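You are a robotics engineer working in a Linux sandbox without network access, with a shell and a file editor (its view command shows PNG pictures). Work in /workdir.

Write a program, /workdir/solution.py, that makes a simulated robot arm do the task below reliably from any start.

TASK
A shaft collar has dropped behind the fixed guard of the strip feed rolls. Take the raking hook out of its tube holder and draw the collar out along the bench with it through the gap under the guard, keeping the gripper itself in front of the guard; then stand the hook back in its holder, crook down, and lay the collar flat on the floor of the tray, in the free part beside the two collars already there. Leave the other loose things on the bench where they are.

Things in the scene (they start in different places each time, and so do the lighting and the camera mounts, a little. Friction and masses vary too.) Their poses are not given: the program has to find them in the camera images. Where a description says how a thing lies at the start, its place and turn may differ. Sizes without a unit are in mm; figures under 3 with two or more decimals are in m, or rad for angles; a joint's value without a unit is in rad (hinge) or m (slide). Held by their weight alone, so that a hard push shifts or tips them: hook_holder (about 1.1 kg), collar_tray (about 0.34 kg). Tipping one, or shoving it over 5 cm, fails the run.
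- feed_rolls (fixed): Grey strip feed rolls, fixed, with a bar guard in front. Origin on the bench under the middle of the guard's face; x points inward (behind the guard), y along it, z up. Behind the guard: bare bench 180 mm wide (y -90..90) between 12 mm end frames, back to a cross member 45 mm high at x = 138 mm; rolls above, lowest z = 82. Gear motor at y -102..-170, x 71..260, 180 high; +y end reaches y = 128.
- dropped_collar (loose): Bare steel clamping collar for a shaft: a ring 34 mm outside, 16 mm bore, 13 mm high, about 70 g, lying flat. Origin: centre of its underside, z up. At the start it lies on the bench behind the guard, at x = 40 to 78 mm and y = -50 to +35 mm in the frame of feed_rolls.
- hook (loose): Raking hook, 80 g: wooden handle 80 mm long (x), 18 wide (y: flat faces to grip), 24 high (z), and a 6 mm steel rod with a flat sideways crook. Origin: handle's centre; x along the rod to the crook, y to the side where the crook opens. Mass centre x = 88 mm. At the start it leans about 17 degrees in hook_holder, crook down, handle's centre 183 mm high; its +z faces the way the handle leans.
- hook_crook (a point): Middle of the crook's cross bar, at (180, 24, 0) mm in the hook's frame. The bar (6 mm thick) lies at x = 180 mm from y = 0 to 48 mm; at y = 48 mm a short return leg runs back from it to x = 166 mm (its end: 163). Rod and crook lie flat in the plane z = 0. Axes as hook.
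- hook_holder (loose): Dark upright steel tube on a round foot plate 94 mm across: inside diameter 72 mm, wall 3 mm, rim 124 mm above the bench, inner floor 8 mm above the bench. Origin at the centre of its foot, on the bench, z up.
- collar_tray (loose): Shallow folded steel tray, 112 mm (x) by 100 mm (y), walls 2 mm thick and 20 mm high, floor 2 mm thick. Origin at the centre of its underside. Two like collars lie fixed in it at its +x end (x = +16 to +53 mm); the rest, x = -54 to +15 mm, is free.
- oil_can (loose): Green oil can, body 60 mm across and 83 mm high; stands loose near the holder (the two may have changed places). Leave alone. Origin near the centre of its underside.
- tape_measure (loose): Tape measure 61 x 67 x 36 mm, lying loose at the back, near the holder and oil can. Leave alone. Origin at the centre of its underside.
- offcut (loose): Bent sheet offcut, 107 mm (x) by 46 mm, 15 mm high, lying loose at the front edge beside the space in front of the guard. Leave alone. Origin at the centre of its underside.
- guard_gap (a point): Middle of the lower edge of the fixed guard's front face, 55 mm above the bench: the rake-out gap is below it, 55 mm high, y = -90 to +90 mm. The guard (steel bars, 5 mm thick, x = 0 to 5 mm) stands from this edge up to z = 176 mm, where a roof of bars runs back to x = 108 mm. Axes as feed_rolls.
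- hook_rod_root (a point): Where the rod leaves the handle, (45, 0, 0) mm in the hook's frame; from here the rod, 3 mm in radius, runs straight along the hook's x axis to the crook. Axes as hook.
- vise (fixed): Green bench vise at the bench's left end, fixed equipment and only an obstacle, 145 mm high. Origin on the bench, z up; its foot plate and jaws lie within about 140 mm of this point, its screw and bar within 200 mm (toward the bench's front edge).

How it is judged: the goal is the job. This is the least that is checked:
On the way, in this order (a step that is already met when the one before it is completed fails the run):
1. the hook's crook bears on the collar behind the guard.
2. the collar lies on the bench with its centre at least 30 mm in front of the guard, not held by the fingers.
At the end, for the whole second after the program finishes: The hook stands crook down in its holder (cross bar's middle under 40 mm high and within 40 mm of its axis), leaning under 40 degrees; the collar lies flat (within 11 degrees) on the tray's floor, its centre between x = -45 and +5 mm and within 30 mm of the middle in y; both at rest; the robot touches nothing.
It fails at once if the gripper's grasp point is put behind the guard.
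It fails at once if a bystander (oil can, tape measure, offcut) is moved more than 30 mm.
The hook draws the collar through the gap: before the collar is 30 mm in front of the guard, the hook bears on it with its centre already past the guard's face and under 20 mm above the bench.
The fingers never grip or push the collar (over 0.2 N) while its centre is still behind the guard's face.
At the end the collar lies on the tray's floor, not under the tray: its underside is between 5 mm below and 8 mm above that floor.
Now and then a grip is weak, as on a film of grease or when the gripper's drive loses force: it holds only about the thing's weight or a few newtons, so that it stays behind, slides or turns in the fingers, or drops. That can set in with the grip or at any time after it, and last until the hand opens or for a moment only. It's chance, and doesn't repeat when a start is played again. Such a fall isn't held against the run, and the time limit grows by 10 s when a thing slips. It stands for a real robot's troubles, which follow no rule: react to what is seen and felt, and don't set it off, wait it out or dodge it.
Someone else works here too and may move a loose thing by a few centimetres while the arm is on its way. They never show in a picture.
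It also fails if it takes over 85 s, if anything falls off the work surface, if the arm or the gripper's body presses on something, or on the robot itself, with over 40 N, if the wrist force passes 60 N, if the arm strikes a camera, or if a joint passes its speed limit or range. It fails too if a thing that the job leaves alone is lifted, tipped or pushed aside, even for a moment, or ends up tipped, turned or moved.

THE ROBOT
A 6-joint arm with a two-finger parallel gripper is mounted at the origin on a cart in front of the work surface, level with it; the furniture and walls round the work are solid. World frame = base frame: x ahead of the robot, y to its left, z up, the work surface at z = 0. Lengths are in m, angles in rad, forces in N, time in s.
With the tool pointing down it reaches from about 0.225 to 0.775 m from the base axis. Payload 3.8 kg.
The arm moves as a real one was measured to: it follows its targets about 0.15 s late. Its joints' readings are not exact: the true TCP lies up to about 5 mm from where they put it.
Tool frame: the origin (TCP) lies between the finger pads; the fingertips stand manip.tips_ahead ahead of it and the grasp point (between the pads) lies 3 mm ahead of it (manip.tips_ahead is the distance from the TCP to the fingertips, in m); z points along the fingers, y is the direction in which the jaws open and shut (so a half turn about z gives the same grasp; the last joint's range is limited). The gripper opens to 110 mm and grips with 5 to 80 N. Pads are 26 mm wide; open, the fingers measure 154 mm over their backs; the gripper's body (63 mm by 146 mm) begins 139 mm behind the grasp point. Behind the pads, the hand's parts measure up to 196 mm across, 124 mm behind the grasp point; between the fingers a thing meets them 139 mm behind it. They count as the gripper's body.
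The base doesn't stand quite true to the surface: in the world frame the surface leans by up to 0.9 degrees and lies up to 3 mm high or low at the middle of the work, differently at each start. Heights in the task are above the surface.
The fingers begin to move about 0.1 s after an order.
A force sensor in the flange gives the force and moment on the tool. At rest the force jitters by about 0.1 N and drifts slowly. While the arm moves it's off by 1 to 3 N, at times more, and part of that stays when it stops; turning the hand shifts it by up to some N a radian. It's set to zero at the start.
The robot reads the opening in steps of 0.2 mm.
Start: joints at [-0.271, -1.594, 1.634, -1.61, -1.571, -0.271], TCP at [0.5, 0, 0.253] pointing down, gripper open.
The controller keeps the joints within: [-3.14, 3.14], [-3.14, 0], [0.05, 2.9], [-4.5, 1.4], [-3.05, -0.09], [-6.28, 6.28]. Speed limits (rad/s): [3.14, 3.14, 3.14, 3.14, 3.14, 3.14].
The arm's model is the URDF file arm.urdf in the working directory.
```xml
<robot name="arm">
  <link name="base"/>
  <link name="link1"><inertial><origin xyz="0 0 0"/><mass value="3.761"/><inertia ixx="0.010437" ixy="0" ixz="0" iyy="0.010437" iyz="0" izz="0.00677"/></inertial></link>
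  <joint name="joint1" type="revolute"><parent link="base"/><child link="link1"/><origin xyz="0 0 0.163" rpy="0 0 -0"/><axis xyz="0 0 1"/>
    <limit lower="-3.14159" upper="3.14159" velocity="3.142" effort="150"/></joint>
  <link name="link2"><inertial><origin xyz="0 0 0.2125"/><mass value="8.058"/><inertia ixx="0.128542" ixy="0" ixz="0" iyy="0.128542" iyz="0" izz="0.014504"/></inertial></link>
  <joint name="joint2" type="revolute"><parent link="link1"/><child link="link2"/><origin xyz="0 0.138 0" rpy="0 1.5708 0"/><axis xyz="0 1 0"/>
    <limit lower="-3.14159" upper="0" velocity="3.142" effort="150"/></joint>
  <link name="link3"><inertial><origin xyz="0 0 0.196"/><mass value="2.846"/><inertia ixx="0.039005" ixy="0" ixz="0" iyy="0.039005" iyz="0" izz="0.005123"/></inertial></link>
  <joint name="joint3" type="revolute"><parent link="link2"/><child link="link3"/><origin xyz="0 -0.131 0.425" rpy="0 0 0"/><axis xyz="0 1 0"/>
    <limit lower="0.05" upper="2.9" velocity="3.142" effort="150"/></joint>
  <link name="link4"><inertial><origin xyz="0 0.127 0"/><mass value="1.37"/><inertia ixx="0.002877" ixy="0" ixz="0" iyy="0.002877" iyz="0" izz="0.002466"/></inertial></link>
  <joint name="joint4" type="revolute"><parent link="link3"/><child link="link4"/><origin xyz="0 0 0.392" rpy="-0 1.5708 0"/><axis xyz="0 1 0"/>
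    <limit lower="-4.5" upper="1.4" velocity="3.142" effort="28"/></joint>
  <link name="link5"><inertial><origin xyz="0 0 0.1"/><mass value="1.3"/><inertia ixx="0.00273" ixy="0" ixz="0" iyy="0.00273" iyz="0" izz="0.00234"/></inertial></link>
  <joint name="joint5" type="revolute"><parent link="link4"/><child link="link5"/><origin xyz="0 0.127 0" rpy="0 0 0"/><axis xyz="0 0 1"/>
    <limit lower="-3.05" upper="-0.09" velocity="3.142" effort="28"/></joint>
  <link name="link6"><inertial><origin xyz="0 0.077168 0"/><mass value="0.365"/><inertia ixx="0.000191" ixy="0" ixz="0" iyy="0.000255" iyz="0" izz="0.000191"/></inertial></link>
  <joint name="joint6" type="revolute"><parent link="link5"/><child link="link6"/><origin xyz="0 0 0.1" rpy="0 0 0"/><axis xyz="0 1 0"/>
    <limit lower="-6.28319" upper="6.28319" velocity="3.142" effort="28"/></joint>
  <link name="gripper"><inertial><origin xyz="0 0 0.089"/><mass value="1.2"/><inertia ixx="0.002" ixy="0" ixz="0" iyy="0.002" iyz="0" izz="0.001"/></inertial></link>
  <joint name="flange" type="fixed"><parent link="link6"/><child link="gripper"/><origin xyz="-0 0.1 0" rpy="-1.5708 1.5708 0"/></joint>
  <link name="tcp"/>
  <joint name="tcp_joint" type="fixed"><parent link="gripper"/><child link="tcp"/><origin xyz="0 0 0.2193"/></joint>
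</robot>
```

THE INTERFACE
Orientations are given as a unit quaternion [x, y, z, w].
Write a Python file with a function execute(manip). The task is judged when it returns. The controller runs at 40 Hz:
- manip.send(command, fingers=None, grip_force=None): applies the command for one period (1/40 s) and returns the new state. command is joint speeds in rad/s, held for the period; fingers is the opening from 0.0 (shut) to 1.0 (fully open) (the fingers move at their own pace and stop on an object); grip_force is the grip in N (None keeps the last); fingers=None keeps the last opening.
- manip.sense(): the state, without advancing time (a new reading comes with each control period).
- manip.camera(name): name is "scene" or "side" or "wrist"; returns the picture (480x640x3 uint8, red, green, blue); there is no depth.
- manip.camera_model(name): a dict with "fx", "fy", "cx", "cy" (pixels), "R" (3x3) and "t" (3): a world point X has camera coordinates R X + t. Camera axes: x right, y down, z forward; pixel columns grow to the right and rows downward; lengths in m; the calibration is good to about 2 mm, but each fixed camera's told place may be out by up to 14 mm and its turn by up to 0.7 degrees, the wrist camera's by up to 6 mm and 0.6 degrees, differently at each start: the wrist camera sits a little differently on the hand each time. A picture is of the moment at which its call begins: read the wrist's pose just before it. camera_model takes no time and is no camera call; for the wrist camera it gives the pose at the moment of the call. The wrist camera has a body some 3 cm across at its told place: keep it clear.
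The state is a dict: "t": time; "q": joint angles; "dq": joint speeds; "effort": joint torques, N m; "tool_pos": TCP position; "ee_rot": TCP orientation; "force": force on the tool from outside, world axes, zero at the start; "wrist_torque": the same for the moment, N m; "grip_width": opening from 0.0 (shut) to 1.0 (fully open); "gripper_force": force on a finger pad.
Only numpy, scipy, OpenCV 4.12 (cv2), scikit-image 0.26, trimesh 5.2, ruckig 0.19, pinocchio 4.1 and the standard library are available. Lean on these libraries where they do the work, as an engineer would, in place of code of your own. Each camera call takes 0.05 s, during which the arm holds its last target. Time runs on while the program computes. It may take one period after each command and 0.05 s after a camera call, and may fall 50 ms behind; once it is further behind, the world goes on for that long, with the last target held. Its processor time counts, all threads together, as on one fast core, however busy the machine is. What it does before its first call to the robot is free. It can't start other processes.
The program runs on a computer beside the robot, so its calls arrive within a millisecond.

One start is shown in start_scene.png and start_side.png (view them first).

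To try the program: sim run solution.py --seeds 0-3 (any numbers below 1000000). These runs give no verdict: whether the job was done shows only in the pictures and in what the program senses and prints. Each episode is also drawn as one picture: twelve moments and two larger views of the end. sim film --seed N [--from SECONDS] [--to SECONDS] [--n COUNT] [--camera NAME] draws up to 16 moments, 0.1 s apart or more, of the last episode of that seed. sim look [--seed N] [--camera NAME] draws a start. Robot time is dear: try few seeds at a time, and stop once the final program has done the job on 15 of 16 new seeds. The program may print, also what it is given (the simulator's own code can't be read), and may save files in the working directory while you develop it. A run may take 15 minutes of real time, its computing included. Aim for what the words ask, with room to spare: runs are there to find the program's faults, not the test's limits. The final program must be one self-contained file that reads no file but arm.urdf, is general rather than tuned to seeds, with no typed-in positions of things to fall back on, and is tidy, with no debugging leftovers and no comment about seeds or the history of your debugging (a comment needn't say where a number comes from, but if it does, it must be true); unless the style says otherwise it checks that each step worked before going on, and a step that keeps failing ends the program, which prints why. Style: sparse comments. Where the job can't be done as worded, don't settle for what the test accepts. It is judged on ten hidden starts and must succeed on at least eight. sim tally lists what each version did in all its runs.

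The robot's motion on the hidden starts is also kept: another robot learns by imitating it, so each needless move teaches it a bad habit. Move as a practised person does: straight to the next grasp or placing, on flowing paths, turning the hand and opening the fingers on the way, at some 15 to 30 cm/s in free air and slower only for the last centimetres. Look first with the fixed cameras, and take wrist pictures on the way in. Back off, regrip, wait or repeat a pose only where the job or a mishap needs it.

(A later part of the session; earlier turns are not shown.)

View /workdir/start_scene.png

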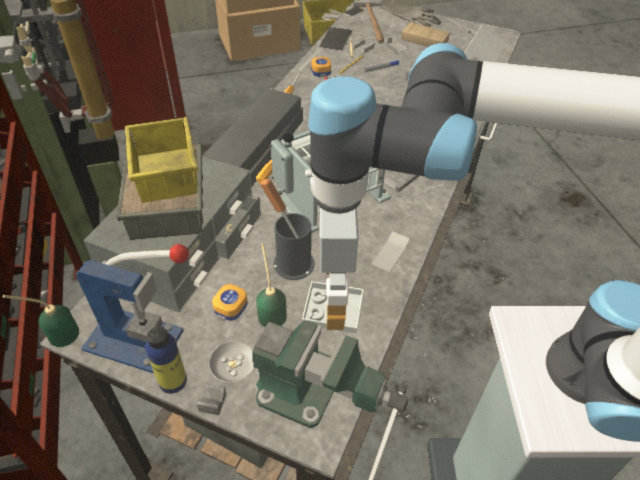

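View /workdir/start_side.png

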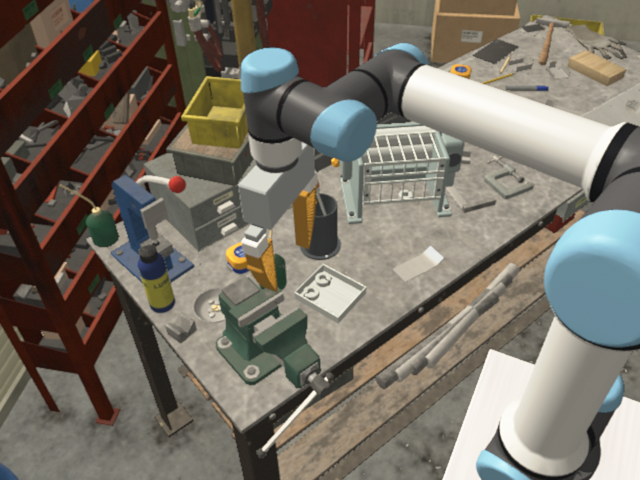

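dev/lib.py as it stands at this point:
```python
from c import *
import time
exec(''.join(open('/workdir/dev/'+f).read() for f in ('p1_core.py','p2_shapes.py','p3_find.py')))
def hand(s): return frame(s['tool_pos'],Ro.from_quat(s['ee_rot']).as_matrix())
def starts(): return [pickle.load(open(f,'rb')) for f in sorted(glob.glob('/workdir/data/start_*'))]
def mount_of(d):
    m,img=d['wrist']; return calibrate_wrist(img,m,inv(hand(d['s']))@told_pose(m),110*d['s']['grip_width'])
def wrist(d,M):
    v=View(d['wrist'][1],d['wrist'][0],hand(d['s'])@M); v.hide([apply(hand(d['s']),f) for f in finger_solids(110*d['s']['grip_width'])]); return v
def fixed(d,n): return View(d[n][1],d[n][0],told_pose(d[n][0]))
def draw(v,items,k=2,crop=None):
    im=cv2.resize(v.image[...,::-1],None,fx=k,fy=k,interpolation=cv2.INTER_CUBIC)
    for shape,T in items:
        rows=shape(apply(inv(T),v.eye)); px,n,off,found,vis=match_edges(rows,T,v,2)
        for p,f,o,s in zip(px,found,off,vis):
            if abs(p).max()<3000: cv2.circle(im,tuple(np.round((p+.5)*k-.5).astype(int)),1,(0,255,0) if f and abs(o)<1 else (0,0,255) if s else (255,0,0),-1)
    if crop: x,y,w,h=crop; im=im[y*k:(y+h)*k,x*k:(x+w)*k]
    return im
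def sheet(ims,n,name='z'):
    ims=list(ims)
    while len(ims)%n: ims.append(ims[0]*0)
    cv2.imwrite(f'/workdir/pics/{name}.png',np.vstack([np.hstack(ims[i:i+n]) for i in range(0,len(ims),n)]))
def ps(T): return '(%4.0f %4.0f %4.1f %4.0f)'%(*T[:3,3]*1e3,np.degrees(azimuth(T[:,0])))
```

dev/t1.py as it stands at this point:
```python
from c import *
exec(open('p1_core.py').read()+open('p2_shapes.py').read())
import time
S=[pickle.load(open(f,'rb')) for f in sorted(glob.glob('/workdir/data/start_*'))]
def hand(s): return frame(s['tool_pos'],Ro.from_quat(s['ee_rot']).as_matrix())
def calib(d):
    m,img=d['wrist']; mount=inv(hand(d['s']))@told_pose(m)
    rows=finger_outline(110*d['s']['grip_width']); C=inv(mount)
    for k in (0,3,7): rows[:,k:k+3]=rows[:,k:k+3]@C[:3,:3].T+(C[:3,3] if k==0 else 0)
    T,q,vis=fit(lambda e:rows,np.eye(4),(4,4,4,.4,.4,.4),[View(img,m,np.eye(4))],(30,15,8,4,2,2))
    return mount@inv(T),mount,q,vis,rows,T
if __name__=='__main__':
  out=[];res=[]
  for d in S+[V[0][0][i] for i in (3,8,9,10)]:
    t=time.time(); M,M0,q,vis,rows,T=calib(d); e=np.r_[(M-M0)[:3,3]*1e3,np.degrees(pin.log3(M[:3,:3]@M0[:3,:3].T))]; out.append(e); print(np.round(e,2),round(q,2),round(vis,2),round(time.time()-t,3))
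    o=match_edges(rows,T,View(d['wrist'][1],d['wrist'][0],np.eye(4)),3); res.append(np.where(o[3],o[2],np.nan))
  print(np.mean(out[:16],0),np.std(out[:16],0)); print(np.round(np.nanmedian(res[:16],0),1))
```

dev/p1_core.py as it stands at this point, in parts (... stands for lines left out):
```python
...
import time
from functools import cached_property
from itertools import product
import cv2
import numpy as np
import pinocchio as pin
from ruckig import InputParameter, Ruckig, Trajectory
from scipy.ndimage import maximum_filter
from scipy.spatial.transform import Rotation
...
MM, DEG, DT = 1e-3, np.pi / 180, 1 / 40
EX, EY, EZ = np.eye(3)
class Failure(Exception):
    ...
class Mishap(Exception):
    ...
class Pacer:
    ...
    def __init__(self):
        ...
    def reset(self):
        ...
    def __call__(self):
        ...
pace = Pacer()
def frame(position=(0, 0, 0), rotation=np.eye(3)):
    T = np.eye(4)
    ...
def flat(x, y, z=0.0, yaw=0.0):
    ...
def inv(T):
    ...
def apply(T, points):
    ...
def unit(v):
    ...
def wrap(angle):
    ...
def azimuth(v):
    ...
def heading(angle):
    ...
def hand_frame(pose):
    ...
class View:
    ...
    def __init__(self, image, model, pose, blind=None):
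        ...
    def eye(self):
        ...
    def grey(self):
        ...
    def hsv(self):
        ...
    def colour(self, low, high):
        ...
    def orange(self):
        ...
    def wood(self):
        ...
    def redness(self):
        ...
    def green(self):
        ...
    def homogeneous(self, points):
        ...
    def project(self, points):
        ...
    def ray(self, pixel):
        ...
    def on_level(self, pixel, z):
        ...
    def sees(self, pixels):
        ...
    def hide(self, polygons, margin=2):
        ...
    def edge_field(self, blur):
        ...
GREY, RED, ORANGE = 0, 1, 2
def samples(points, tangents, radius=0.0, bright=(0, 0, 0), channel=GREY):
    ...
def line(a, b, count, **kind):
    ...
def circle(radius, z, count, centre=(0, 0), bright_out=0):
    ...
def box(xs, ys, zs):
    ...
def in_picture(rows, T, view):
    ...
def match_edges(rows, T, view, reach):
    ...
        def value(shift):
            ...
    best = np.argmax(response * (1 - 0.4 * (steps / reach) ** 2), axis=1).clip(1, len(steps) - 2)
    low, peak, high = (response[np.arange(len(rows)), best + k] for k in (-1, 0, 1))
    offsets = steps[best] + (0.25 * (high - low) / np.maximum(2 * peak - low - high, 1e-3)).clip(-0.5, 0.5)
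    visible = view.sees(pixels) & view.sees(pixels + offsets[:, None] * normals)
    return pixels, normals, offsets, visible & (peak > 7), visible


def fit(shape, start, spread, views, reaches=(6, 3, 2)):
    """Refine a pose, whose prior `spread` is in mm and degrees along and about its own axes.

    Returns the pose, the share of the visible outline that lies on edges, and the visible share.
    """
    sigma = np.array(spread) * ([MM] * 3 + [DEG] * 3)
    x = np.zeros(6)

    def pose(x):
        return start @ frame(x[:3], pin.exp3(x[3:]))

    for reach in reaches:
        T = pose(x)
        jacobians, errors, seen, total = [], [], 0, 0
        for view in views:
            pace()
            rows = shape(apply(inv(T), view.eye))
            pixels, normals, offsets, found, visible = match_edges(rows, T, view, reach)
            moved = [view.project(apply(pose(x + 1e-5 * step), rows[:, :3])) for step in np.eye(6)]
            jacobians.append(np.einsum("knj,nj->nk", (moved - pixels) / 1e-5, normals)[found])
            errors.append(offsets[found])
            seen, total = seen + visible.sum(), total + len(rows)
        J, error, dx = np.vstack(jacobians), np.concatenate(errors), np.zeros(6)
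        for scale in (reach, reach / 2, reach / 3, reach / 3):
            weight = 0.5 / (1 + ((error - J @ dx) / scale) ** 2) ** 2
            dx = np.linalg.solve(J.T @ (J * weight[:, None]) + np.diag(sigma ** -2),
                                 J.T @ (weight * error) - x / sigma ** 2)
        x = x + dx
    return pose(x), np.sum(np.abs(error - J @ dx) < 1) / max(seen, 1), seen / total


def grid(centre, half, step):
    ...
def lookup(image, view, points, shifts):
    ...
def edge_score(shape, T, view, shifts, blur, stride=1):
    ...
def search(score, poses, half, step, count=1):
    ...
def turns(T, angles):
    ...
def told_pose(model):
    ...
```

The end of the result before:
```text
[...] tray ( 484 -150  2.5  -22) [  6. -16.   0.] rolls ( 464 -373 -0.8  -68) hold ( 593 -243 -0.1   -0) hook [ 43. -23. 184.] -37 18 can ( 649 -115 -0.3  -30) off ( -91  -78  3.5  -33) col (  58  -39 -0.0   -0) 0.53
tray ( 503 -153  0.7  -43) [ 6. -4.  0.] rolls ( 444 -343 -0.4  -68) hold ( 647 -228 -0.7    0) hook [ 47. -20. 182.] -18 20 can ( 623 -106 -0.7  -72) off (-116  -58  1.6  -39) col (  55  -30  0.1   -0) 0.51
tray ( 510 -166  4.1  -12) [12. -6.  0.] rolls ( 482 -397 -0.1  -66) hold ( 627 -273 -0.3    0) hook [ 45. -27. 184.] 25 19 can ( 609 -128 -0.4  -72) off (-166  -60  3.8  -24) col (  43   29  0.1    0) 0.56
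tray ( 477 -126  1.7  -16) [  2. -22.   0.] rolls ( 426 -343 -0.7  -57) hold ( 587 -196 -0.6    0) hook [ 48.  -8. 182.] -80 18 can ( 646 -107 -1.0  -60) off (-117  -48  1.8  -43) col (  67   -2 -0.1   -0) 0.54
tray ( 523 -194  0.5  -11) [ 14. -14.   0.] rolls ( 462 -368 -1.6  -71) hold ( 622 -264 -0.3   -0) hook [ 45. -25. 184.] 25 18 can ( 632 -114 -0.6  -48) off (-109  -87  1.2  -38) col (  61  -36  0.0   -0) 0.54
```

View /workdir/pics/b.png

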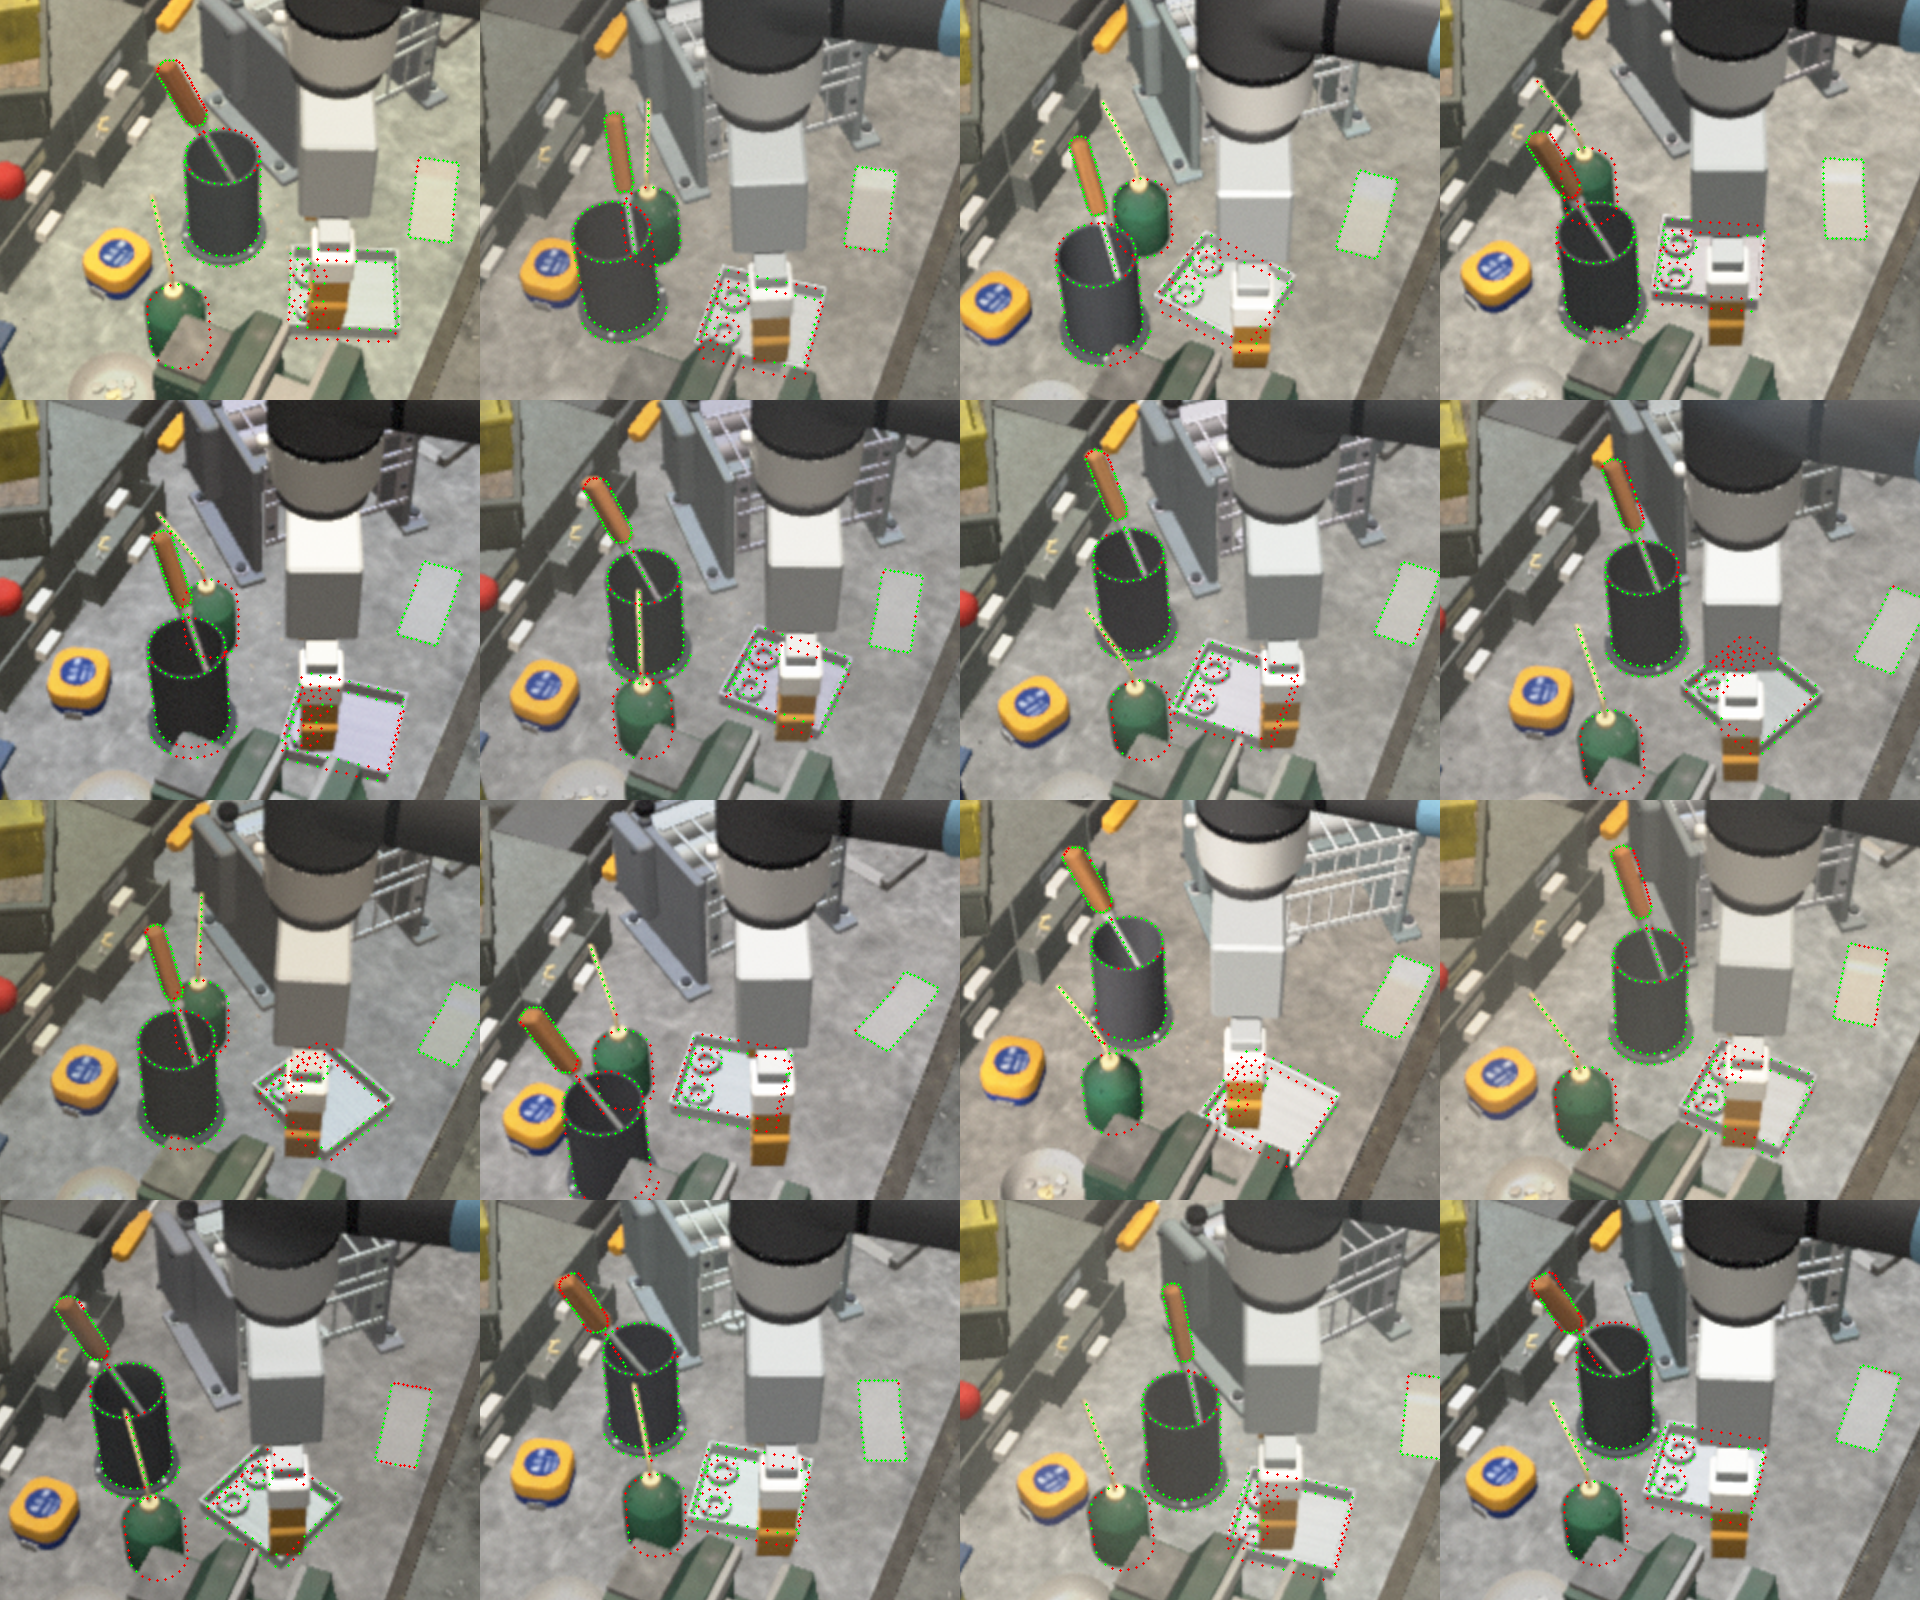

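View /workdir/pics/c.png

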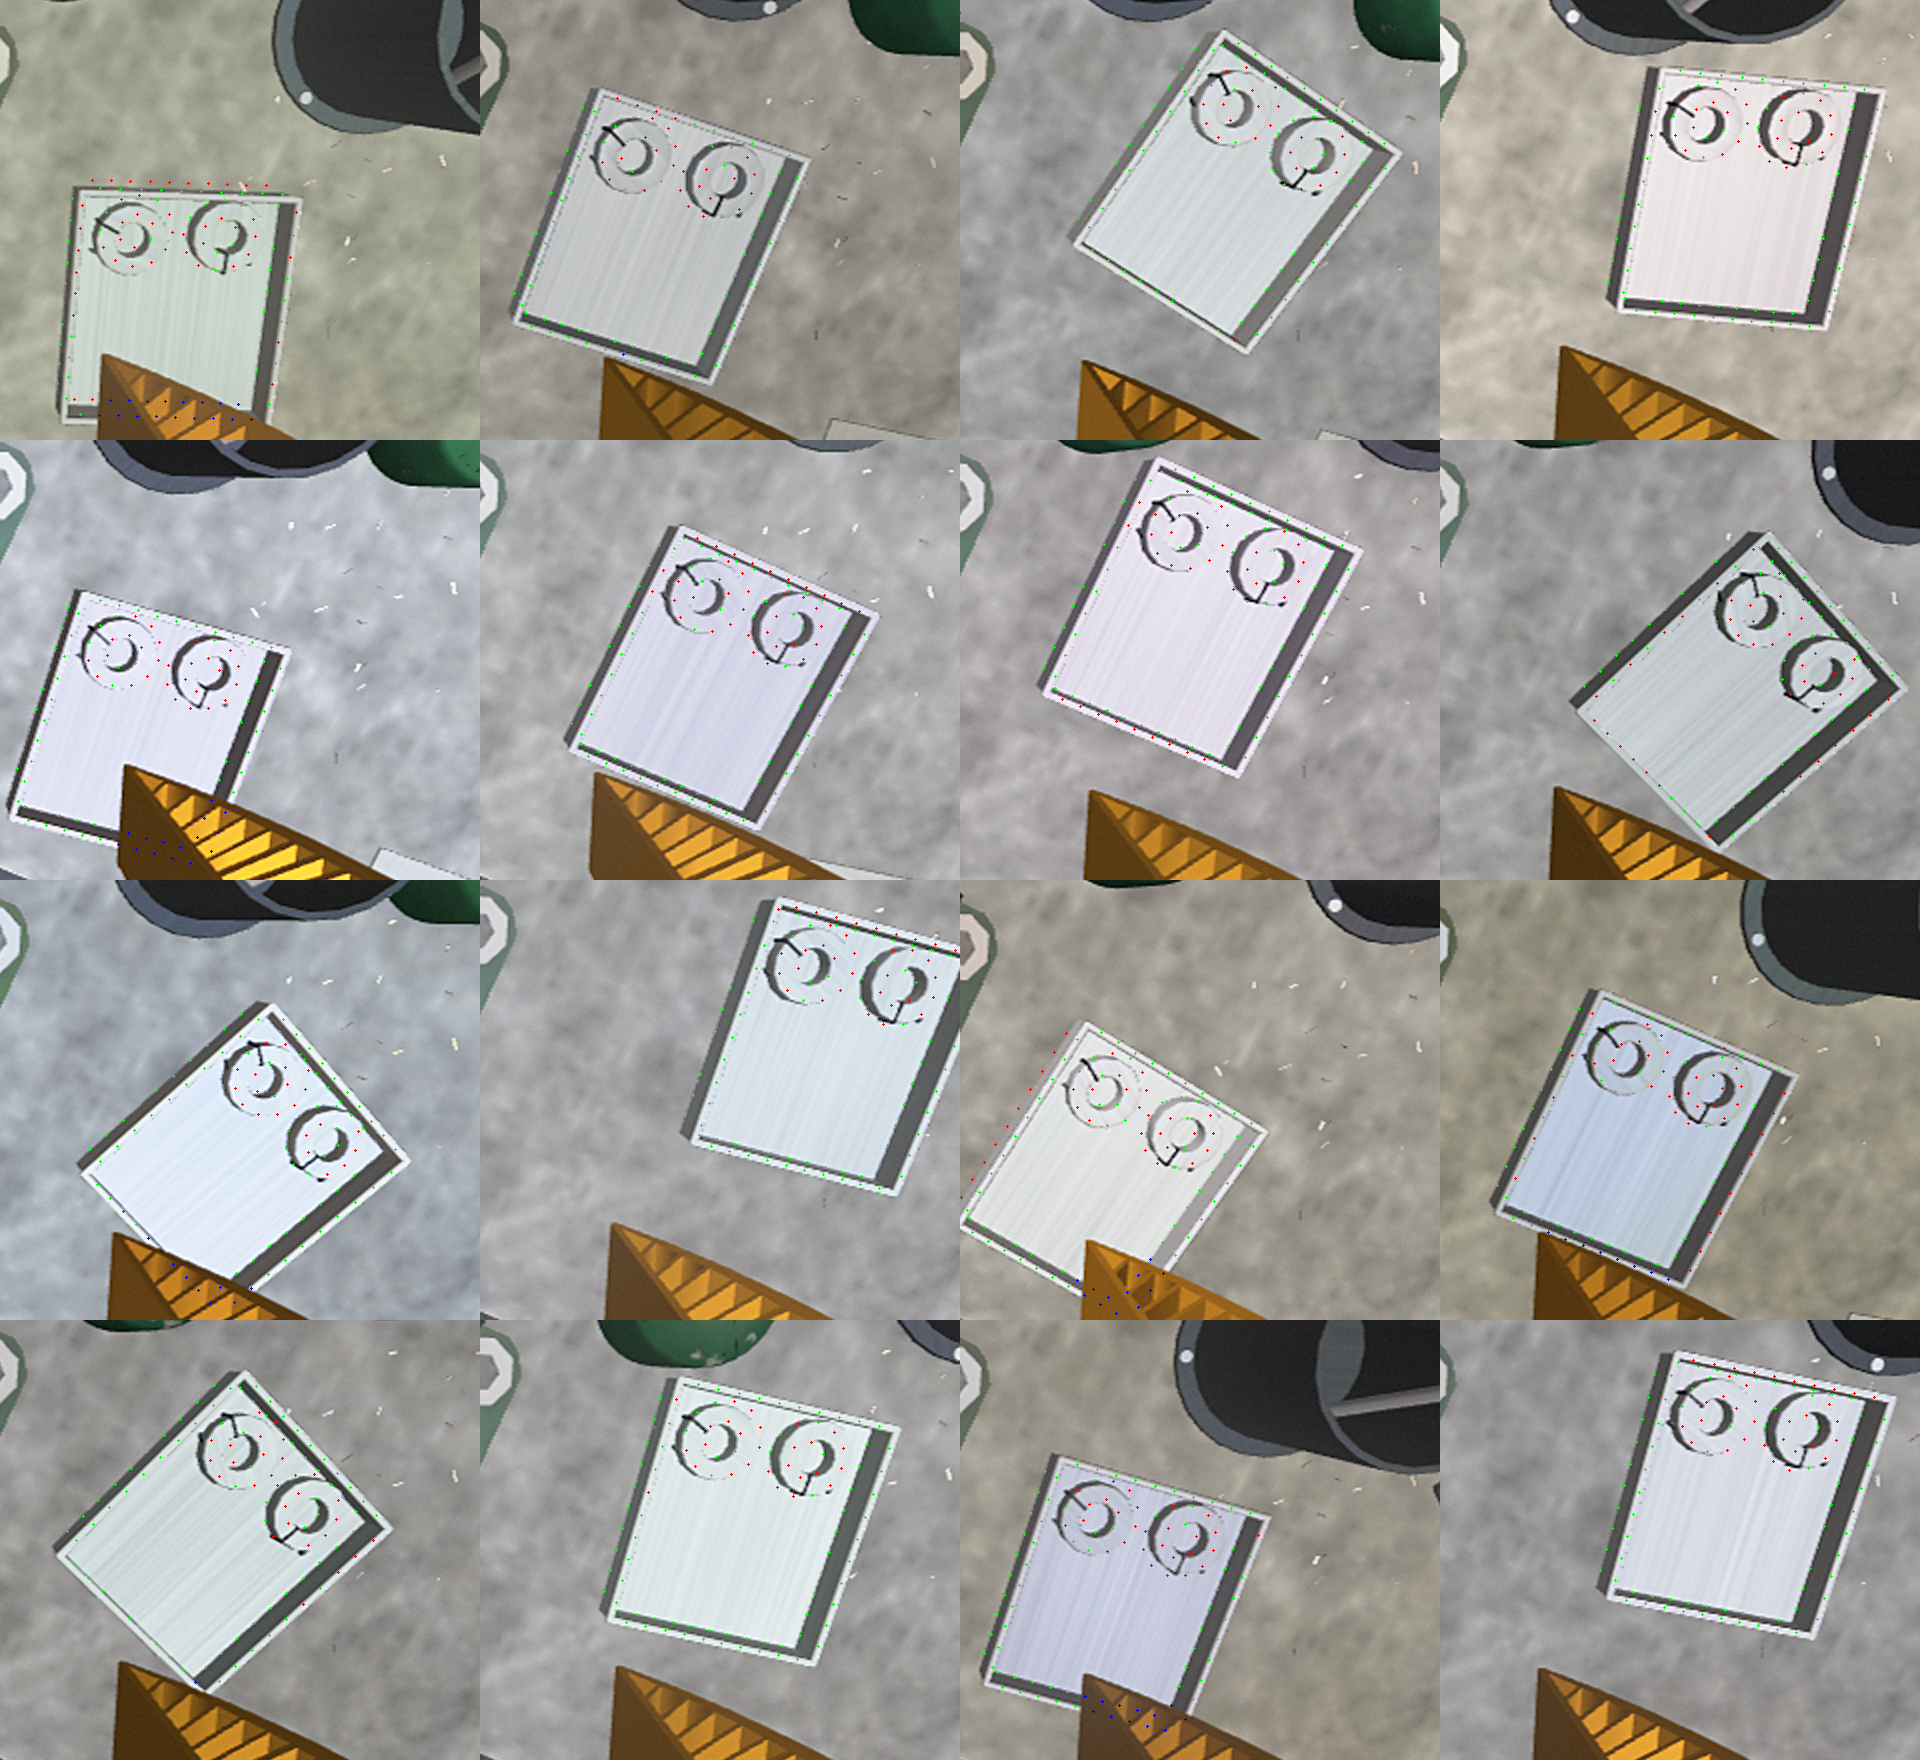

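```bash
cd /workdir/dev; cat > t4.py <<'E'
from lib import *
for k in (0,1):
  sh=V[k][0]; M=mount_of(sh[0]); o=survey(wrist(sh[0],M),fixed(sh[0],'side'),fixed(sh[0],'scene'))
  W=[wrist(d,M) for d in sh]
  for idx in ([0],[2],[8],[1],[0,2,8]):
    vs=[W[i] for i in idx]; T,q=locate(tray_shape,turns(o['tray'],(-2,0,2)),.015,.002,vs,(15,15,8,.5,.5,8),1,3)
    cs=[np.round(apply(inv(T),locate(collar_shape,[T@flat(.035,y,.002)],.008,.001,vs,(5,5,.1,.1,.1,.1),1,2)[0][:3,3])*1e3,1) for y in (.021,-.021)]
    print('tray',idx,ps(T),round(q,2),cs)
  for idx in ([3],[4],[5],[6],[7],[1],[4,5,6]):
    T,q=locate(rolls_shape,turns(o['rolls'],(-2,0,2)),.015,.002,[W[i] for i in idx],(15,15,8,.5,.5,8),1.5,3); print('rolls',idx,ps(T),round(q,2),np.round(T[:2,2]/DEG,1))
  for idx in ([1],[2],[1,2]):
    vs=[W[i] for i in idx]; H,q=find_holder(vs[0],o['holder'],.03,.003); K,q2=find_standing_hook(H,vs,azimuth(o['hook'][:,2])+np.arange(-40,41,8)*DEG,half=.012); dd=azimuth(K[:,2])
    print('hook',idx,ps(H),round(q,2),np.round(apply(inv(flat(*H[:3,3],dd)),K[:3,3])*1e3),np.round(K[:3,3]*1e3),round(dd/DEG),round(np.arccos(-K[2,0])/DEG,1),round(K[2,1]/DEG,1),round(q2,2))
E
OMP_NUM_THREADS=1 python t4.py
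```

```text
tray [0] ( 498 -130  7.8  -18) 0.78 [array([32.6, 22.4,  2. ]), array([ 35.5, -22.4,   2. ])]
tray [2] ( 493 -132  4.2  -18) 0.67 [array([35.1, 22.1,  2. ]), array([ 35.7, -20.2,   2. ])]
tray [8] ( 494 -130  6.6  -18) 0.7 [array([32.8, 23.3,  2. ]), array([ 36.2, -21.6,   2. ])]
tray [1] ( 495 -133  9.0  -18) 0.76 [array([33.2, 22.4,  2. ]), array([ 35.9, -22.4,   2. ])]
tray [0, 2, 8] ( 495 -130  5.3  -18) 0.54 [array([34. , 22.7,  2. ]), array([ 37.2, -22.3,   2. ])]
rolls [3] ( 455 -345 -4.9  -71) 0.45 [0. 0.]
rolls [4] ( 456 -342  3.6  -71) 0.89 [-0.   0.4]
rolls [5] ( 456 -341  3.9  -71) 0.99 [0.1 0.3]
rolls [6] ( 456 -342  3.8  -71) 0.94 [0.  0.3]
rolls [7] ( 455 -342 -0.5  -71) 0.67 [ 0.  -0.1]
rolls [1] ( 458 -348  2.9  -71) 0.96 [-0.1  0.3]
rolls [4, 5, 6] ( 456 -342  3.2  -71) 0.86 [-0.   0.2]
hook [1] ( 641 -169  2.0   -0) 0.83 [ 46. -24. 183.] [ 626. -219.  185.] -79 18.5 2.3 0.89
hook [2] ( 638 -166  1.4   -0) 0.91 [ 54. -19. 184.] [ 626. -223.  185.] -82 18.5 1.0 0.74
hook [1, 2] ( 641 -169  2.0   -0) 0.83 [ 43. -25. 188.] [ 624. -216.  189.] -80 17.9 1.6 0.64
tray [0] ( 463 -137  4.4   -2) 0.67 [array([32.8, 22.6,  2. ]), array([ 35.9, -22.2,   2. ])]
tray [2] ( 459 -140  5.7   -2) 0.73 [array([32.4, 21.8,  2. ]), array([ 35. , -21.6,   2. ])]
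tray [8] ( 459 -138  2.8   -2) 0.69 [array([33.1, 23.2,  2. ]), array([ 36.3, -21.6,   2. ])]
tray [1] ( 459 -141  3.2   -1) 0.72 [array([34. , 22.8,  2. ]), array([ 36.7, -22.3,   2. ])]
tray [0, 2, 8] ( 459 -138  3.3   -2) 0.56 [array([34.1, 22.9,  2. ]), array([ 37.1, -22.2,   2. ])]
rolls [3] ( 420 -359  3.9  -54) 0.5 [ 0.4 -0.3]
rolls [4] ( 422 -362  3.4  -55) 0.87 [0.5 0.7]
rolls [5] ( 422 -360  4.1  -54) 0.91 [0.2 0.5]
rolls [6] ( 422 -361  3.8  -54) 0.8 [0.3 0.6]
rolls [7] ( 422 -361  5.3  -54) 0.85 [0.3 0.6]
rolls [1] ( 445 -353  1.3  -55) 0.89 [0.3 0.5]
rolls [4, 5, 6] ( 421 -362  3.3  -55) 0.84 [0.6 0.7]
hook [1] ( 589 -229 -0.6   -0) 0.9 [ 44. -20. 184.] [ 626. -260.  183.] -15 19.3 -2.0 0.6
hook [2] ( 587 -226 -0.9   -0) 0.9 [ 50.  -4. 183.] [ 624. -259.  182.] -37 19.3 -7.1 0.81
hook [1, 2] ( 589 -229 -0.6   -0) 0.9 [ 52.  -4. 181.] [ 629. -262.  180.] -36 19.9 -7.1 0.64
```

```bash
cd /workdir/dev; sed -i 's/^TRAY_COLLARS = .*/TRAY_COLLARS = (33, 22), (36, -22)/' p2_shapes.py; cat > t5.py <<'E'
from lib import *
ims=[]
for k in (0,1):
  sh=V[k][0]; M=mount_of(sh[0]); o=survey(wrist(sh[0],M),fixed(sh[0],'side'),fixed(sh[0],'scene'))
  W=[wrist(d,M) for d in sh]
  H,q=find_holder(W[2],o['holder'],.03,.003); K,q2=find_standing_hook(H,[W[2]],azimuth(o['hook'][:,2])+np.arange(-40,41,8)*DEG,half=.012)
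  best=max((fit(hook_shape,T,(4,15,15,15,5,5),[W[2]],(8,5,3,2,2)) for T in [K@frame(rotation=pin.exp3(EX*a*DEG)) for a in range(-30,31,10)]),key=lambda f:f[1]); K=best[0]
  K1,q1,_=fit(standing_hook_shape,K,(4,15,15,1,1,1),[W[1]],(8,5,3,2,2))
  dd=azimuth(K[:,2]); F=inv(flat(*H[:3,3],dd))
  print(best[1:],q1,np.round(apply(F,K[:3,3])*1e3),round(dd/DEG),'leanaz',azimuth(-K[:,0])/DEG,round(np.arccos(-K[2,0])/DEG,1),round(K[2,1]/DEG,1),np.round(apply(F@K,[[.18,0,0],[.18,.048,0]])*1e3),(K1-K)[:3,3])
  ims+=[draw(W[2],[(hook_shape,K),(holder_shape,H)],3,(290,0,260,220)),draw(W[1],[(hook_shape,K1)],3,(180,150,260,220))]
sheet(ims,2)
E
OMP_NUM_THREADS=1 python t5.py
```

View /workdir/pics/z.png

```text
(np.float64(0.7317073170731707), np.float64(1.0)) 0.8771929824561403 [ 52. -21. 185.] -81 leanaz -81.51452175580414 25.2 0.1 [[-25. -20.  22.]
 [-25.  28.  22.]] [ 0.00176911 -0.00069199 -0.00205531]
(np.float64(0.8292682926829268), np.float64(1.0)) 0.9649122807017544 [ 54.  -4. 181.] -37 leanaz -19.940431128514685 26.8 -6.7 [[-24. -28.  21.]
 [-26.  20.  15.]] [ 0.00352569 -0.00565197 -0.00557997]
```

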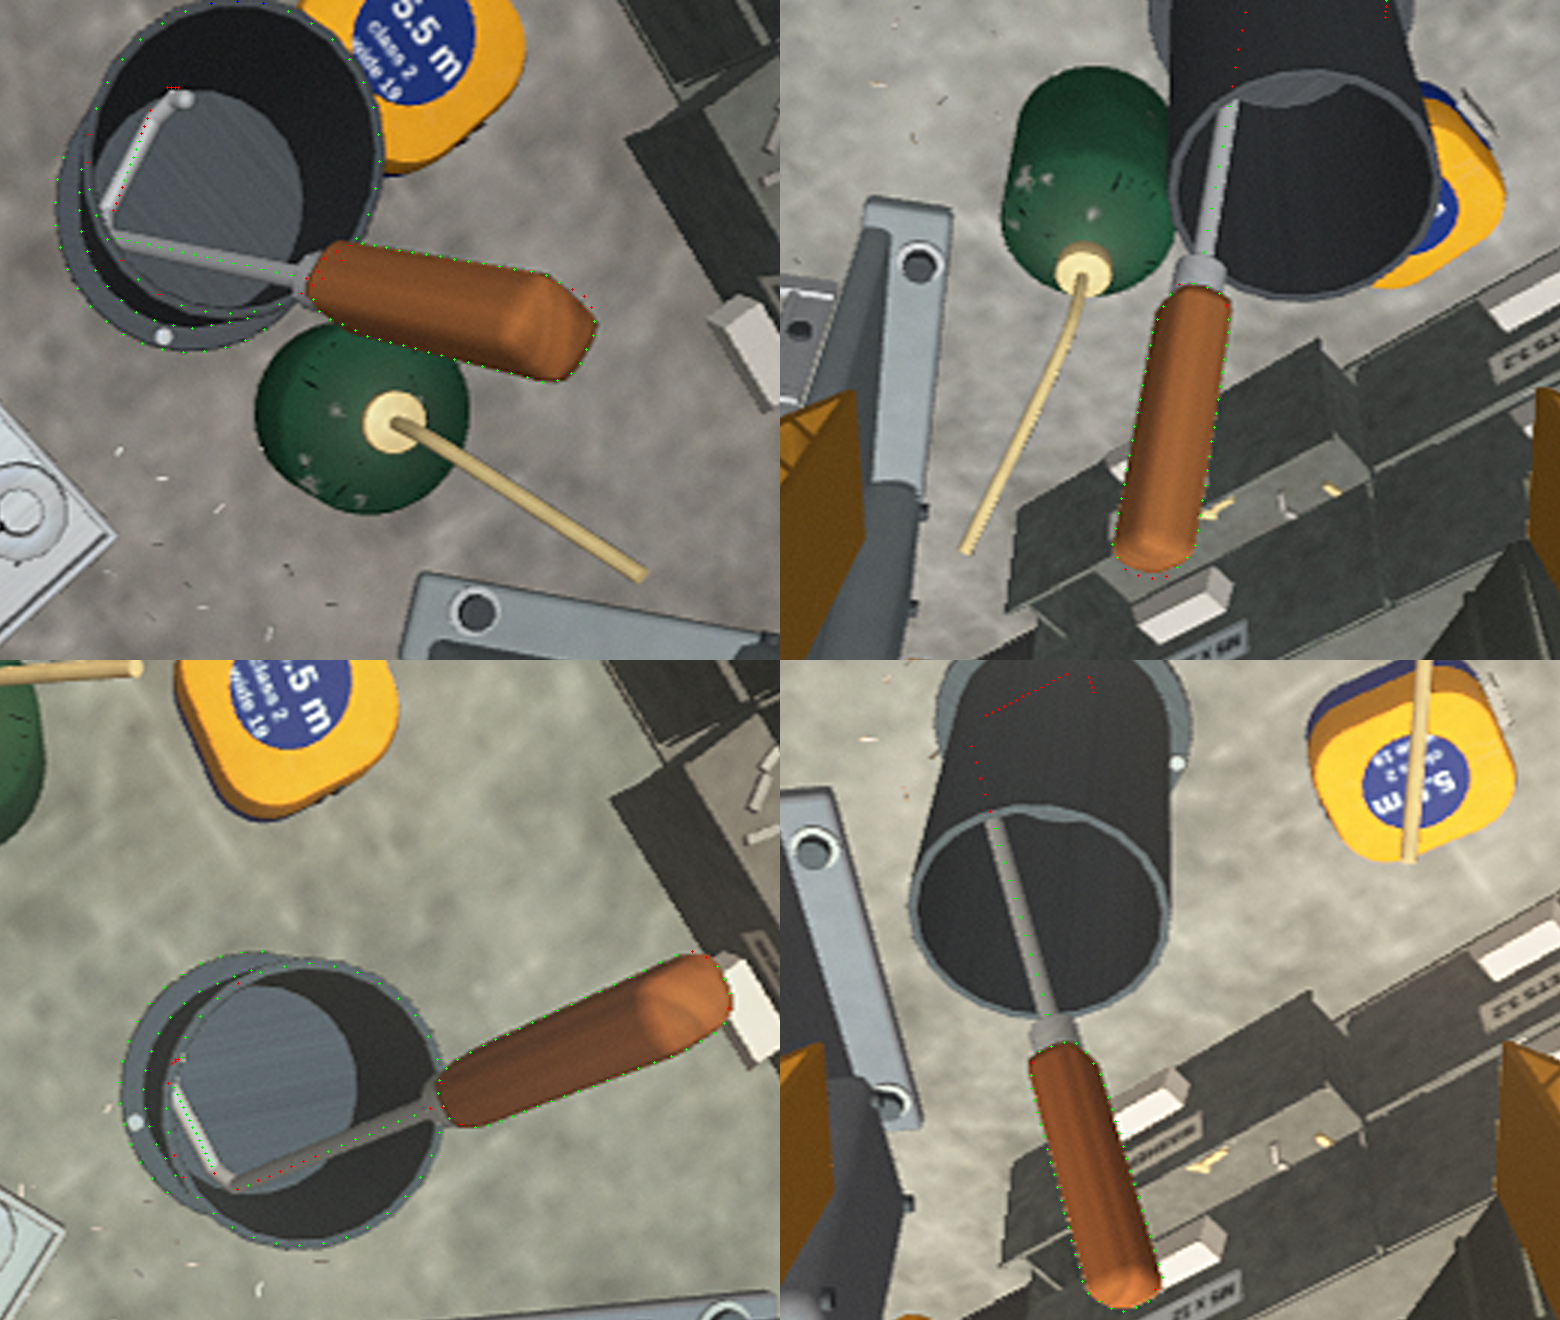

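```bash
cd /workdir/dev; python - <<'E'
s=open('p1_core.py').read()
s=s.replace('''def fit(shape, start, spread, views, reaches=(6, 3, 2)):
    """Refine a pose, whose prior `spread` is in mm and degrees along and about its own axes.
''','''def fit(shape, start, spread, views, reaches=(6, 3, 2), axes=None):
    """Refine a pose whose prior `spread` is in mm and degrees along and about `axes` (or its own).
''')
s=s.replace('''    x = np.zeros(6)

    def pose(x):
        return start @ frame(x[:3], pin.exp3(x[3:]))
''','''    x = np.zeros(6)
    base = axes(start) if axes else start
    rest = inv(base) @ start

    def pose(x):
        return base @ frame(x[:3], pin.exp3(x[3:])) @ rest
''')
open('p1_core.py','w').write(s)
E
cat > t5.py <<'E'
from lib import *
ims=[]
ax=lambda T: flat(*apply(T,CROOK_MIDDLE),azimuth(T[:,2]))
for k in (0,1):
  sh=V[k][0]; M=mount_of(sh[0]); o=survey(wrist(sh[0],M),fixed(sh[0],'side'),fixed(sh[0],'scene'))
  W=[wrist(d,M) for d in sh]
  H,q=find_holder(W[2],o['holder'],.03,.003); H[2,3]+=.002
  def pose(d,l): return standing_hook(apply(flat(*H[:3,3],d*DEG),(-.022,0,.011)),d*DEG,l*DEG)@frame(-CROOK_MIDDLE)
  for shape,vs in ((hook_shape,[W[2]]),(standing_hook_shape,[W[1]]),(standing_hook_shape,[W[1],W[2]])):
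    d0=azimuth(o['hook'][:,2])/DEG
    c=search(lambda T,s:sum(edge_score(shape,T,v,s,2) for v in vs),[pose(d,l) for l in (18,21,24,27) for d in d0+np.arange(-40,41,5)],.009,.003,8)
    best=max((fit(shape,T,(6,6,3,3,4,10),vs,(6,4,3,2,2),ax) for T in c),key=lambda f:f[1]); K=best[0]
    dd=azimuth(K[:,2]); F=inv(flat(*H[:3,3],dd))
    print(np.round(best[1:],2),np.round(K[:3,3]*1e3),np.round(apply(F,K[:3,3])*1e3),round(dd/DEG),'leanaz',round(azimuth(-K[:,0])/DEG),round(np.arccos(-K[2,0])/DEG,1),round(K[2,1]/DEG,1),np.round(apply(F@K,[[.18,0,0],[.18,.048,0]])*1e3).ravel())
    ims+=[draw(vs[0],[(hook_shape,K)],3,(290,0,230,220) if shape is hook_shape else (180,150,230,220))]
sheet(ims,3)
E
OMP_NUM_THREADS=1 python t5.py
```

View /workdir/pics/z.png

```text
[0.83 1.  ] [ 627. -222.  176.] [ 55. -14. 172.] -87 leanaz -81 26.5 -2.4 [-25. -23.  11. -26.  25.   9.]
[0.93 1.  ] [ 629. -224.  179.] [ 56. -17. 176.] -82 leanaz -82 23.8 0.0 [-17. -17.  11. -17.  31.  11.]
[0.62 1.  ] [ 624. -216.  188.] [ 47. -22. 185.] -80 leanaz -85 18.8 1.4 [-11. -18.  14. -11.  30.  16.]
[0.8 1. ] [ 628. -263.  175.] [ 55.  -8. 173.] -34 leanaz -21 26.7 -5.4 [-24. -27.  13. -26.  21.   8.]
[0.98 1.  ] [ 635. -274.  167.] [ 66. -17. 166.] -31 leanaz -26 30.6 -2.5 [-25. -26.  11. -26.  22.   9.]
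[0.84 1.  ] [ 629. -262.  180.] [ 55.  -4. 178.] -37 leanaz -19 24.8 -6.9 [-16. -28.  15. -19.  20.   9.]
```

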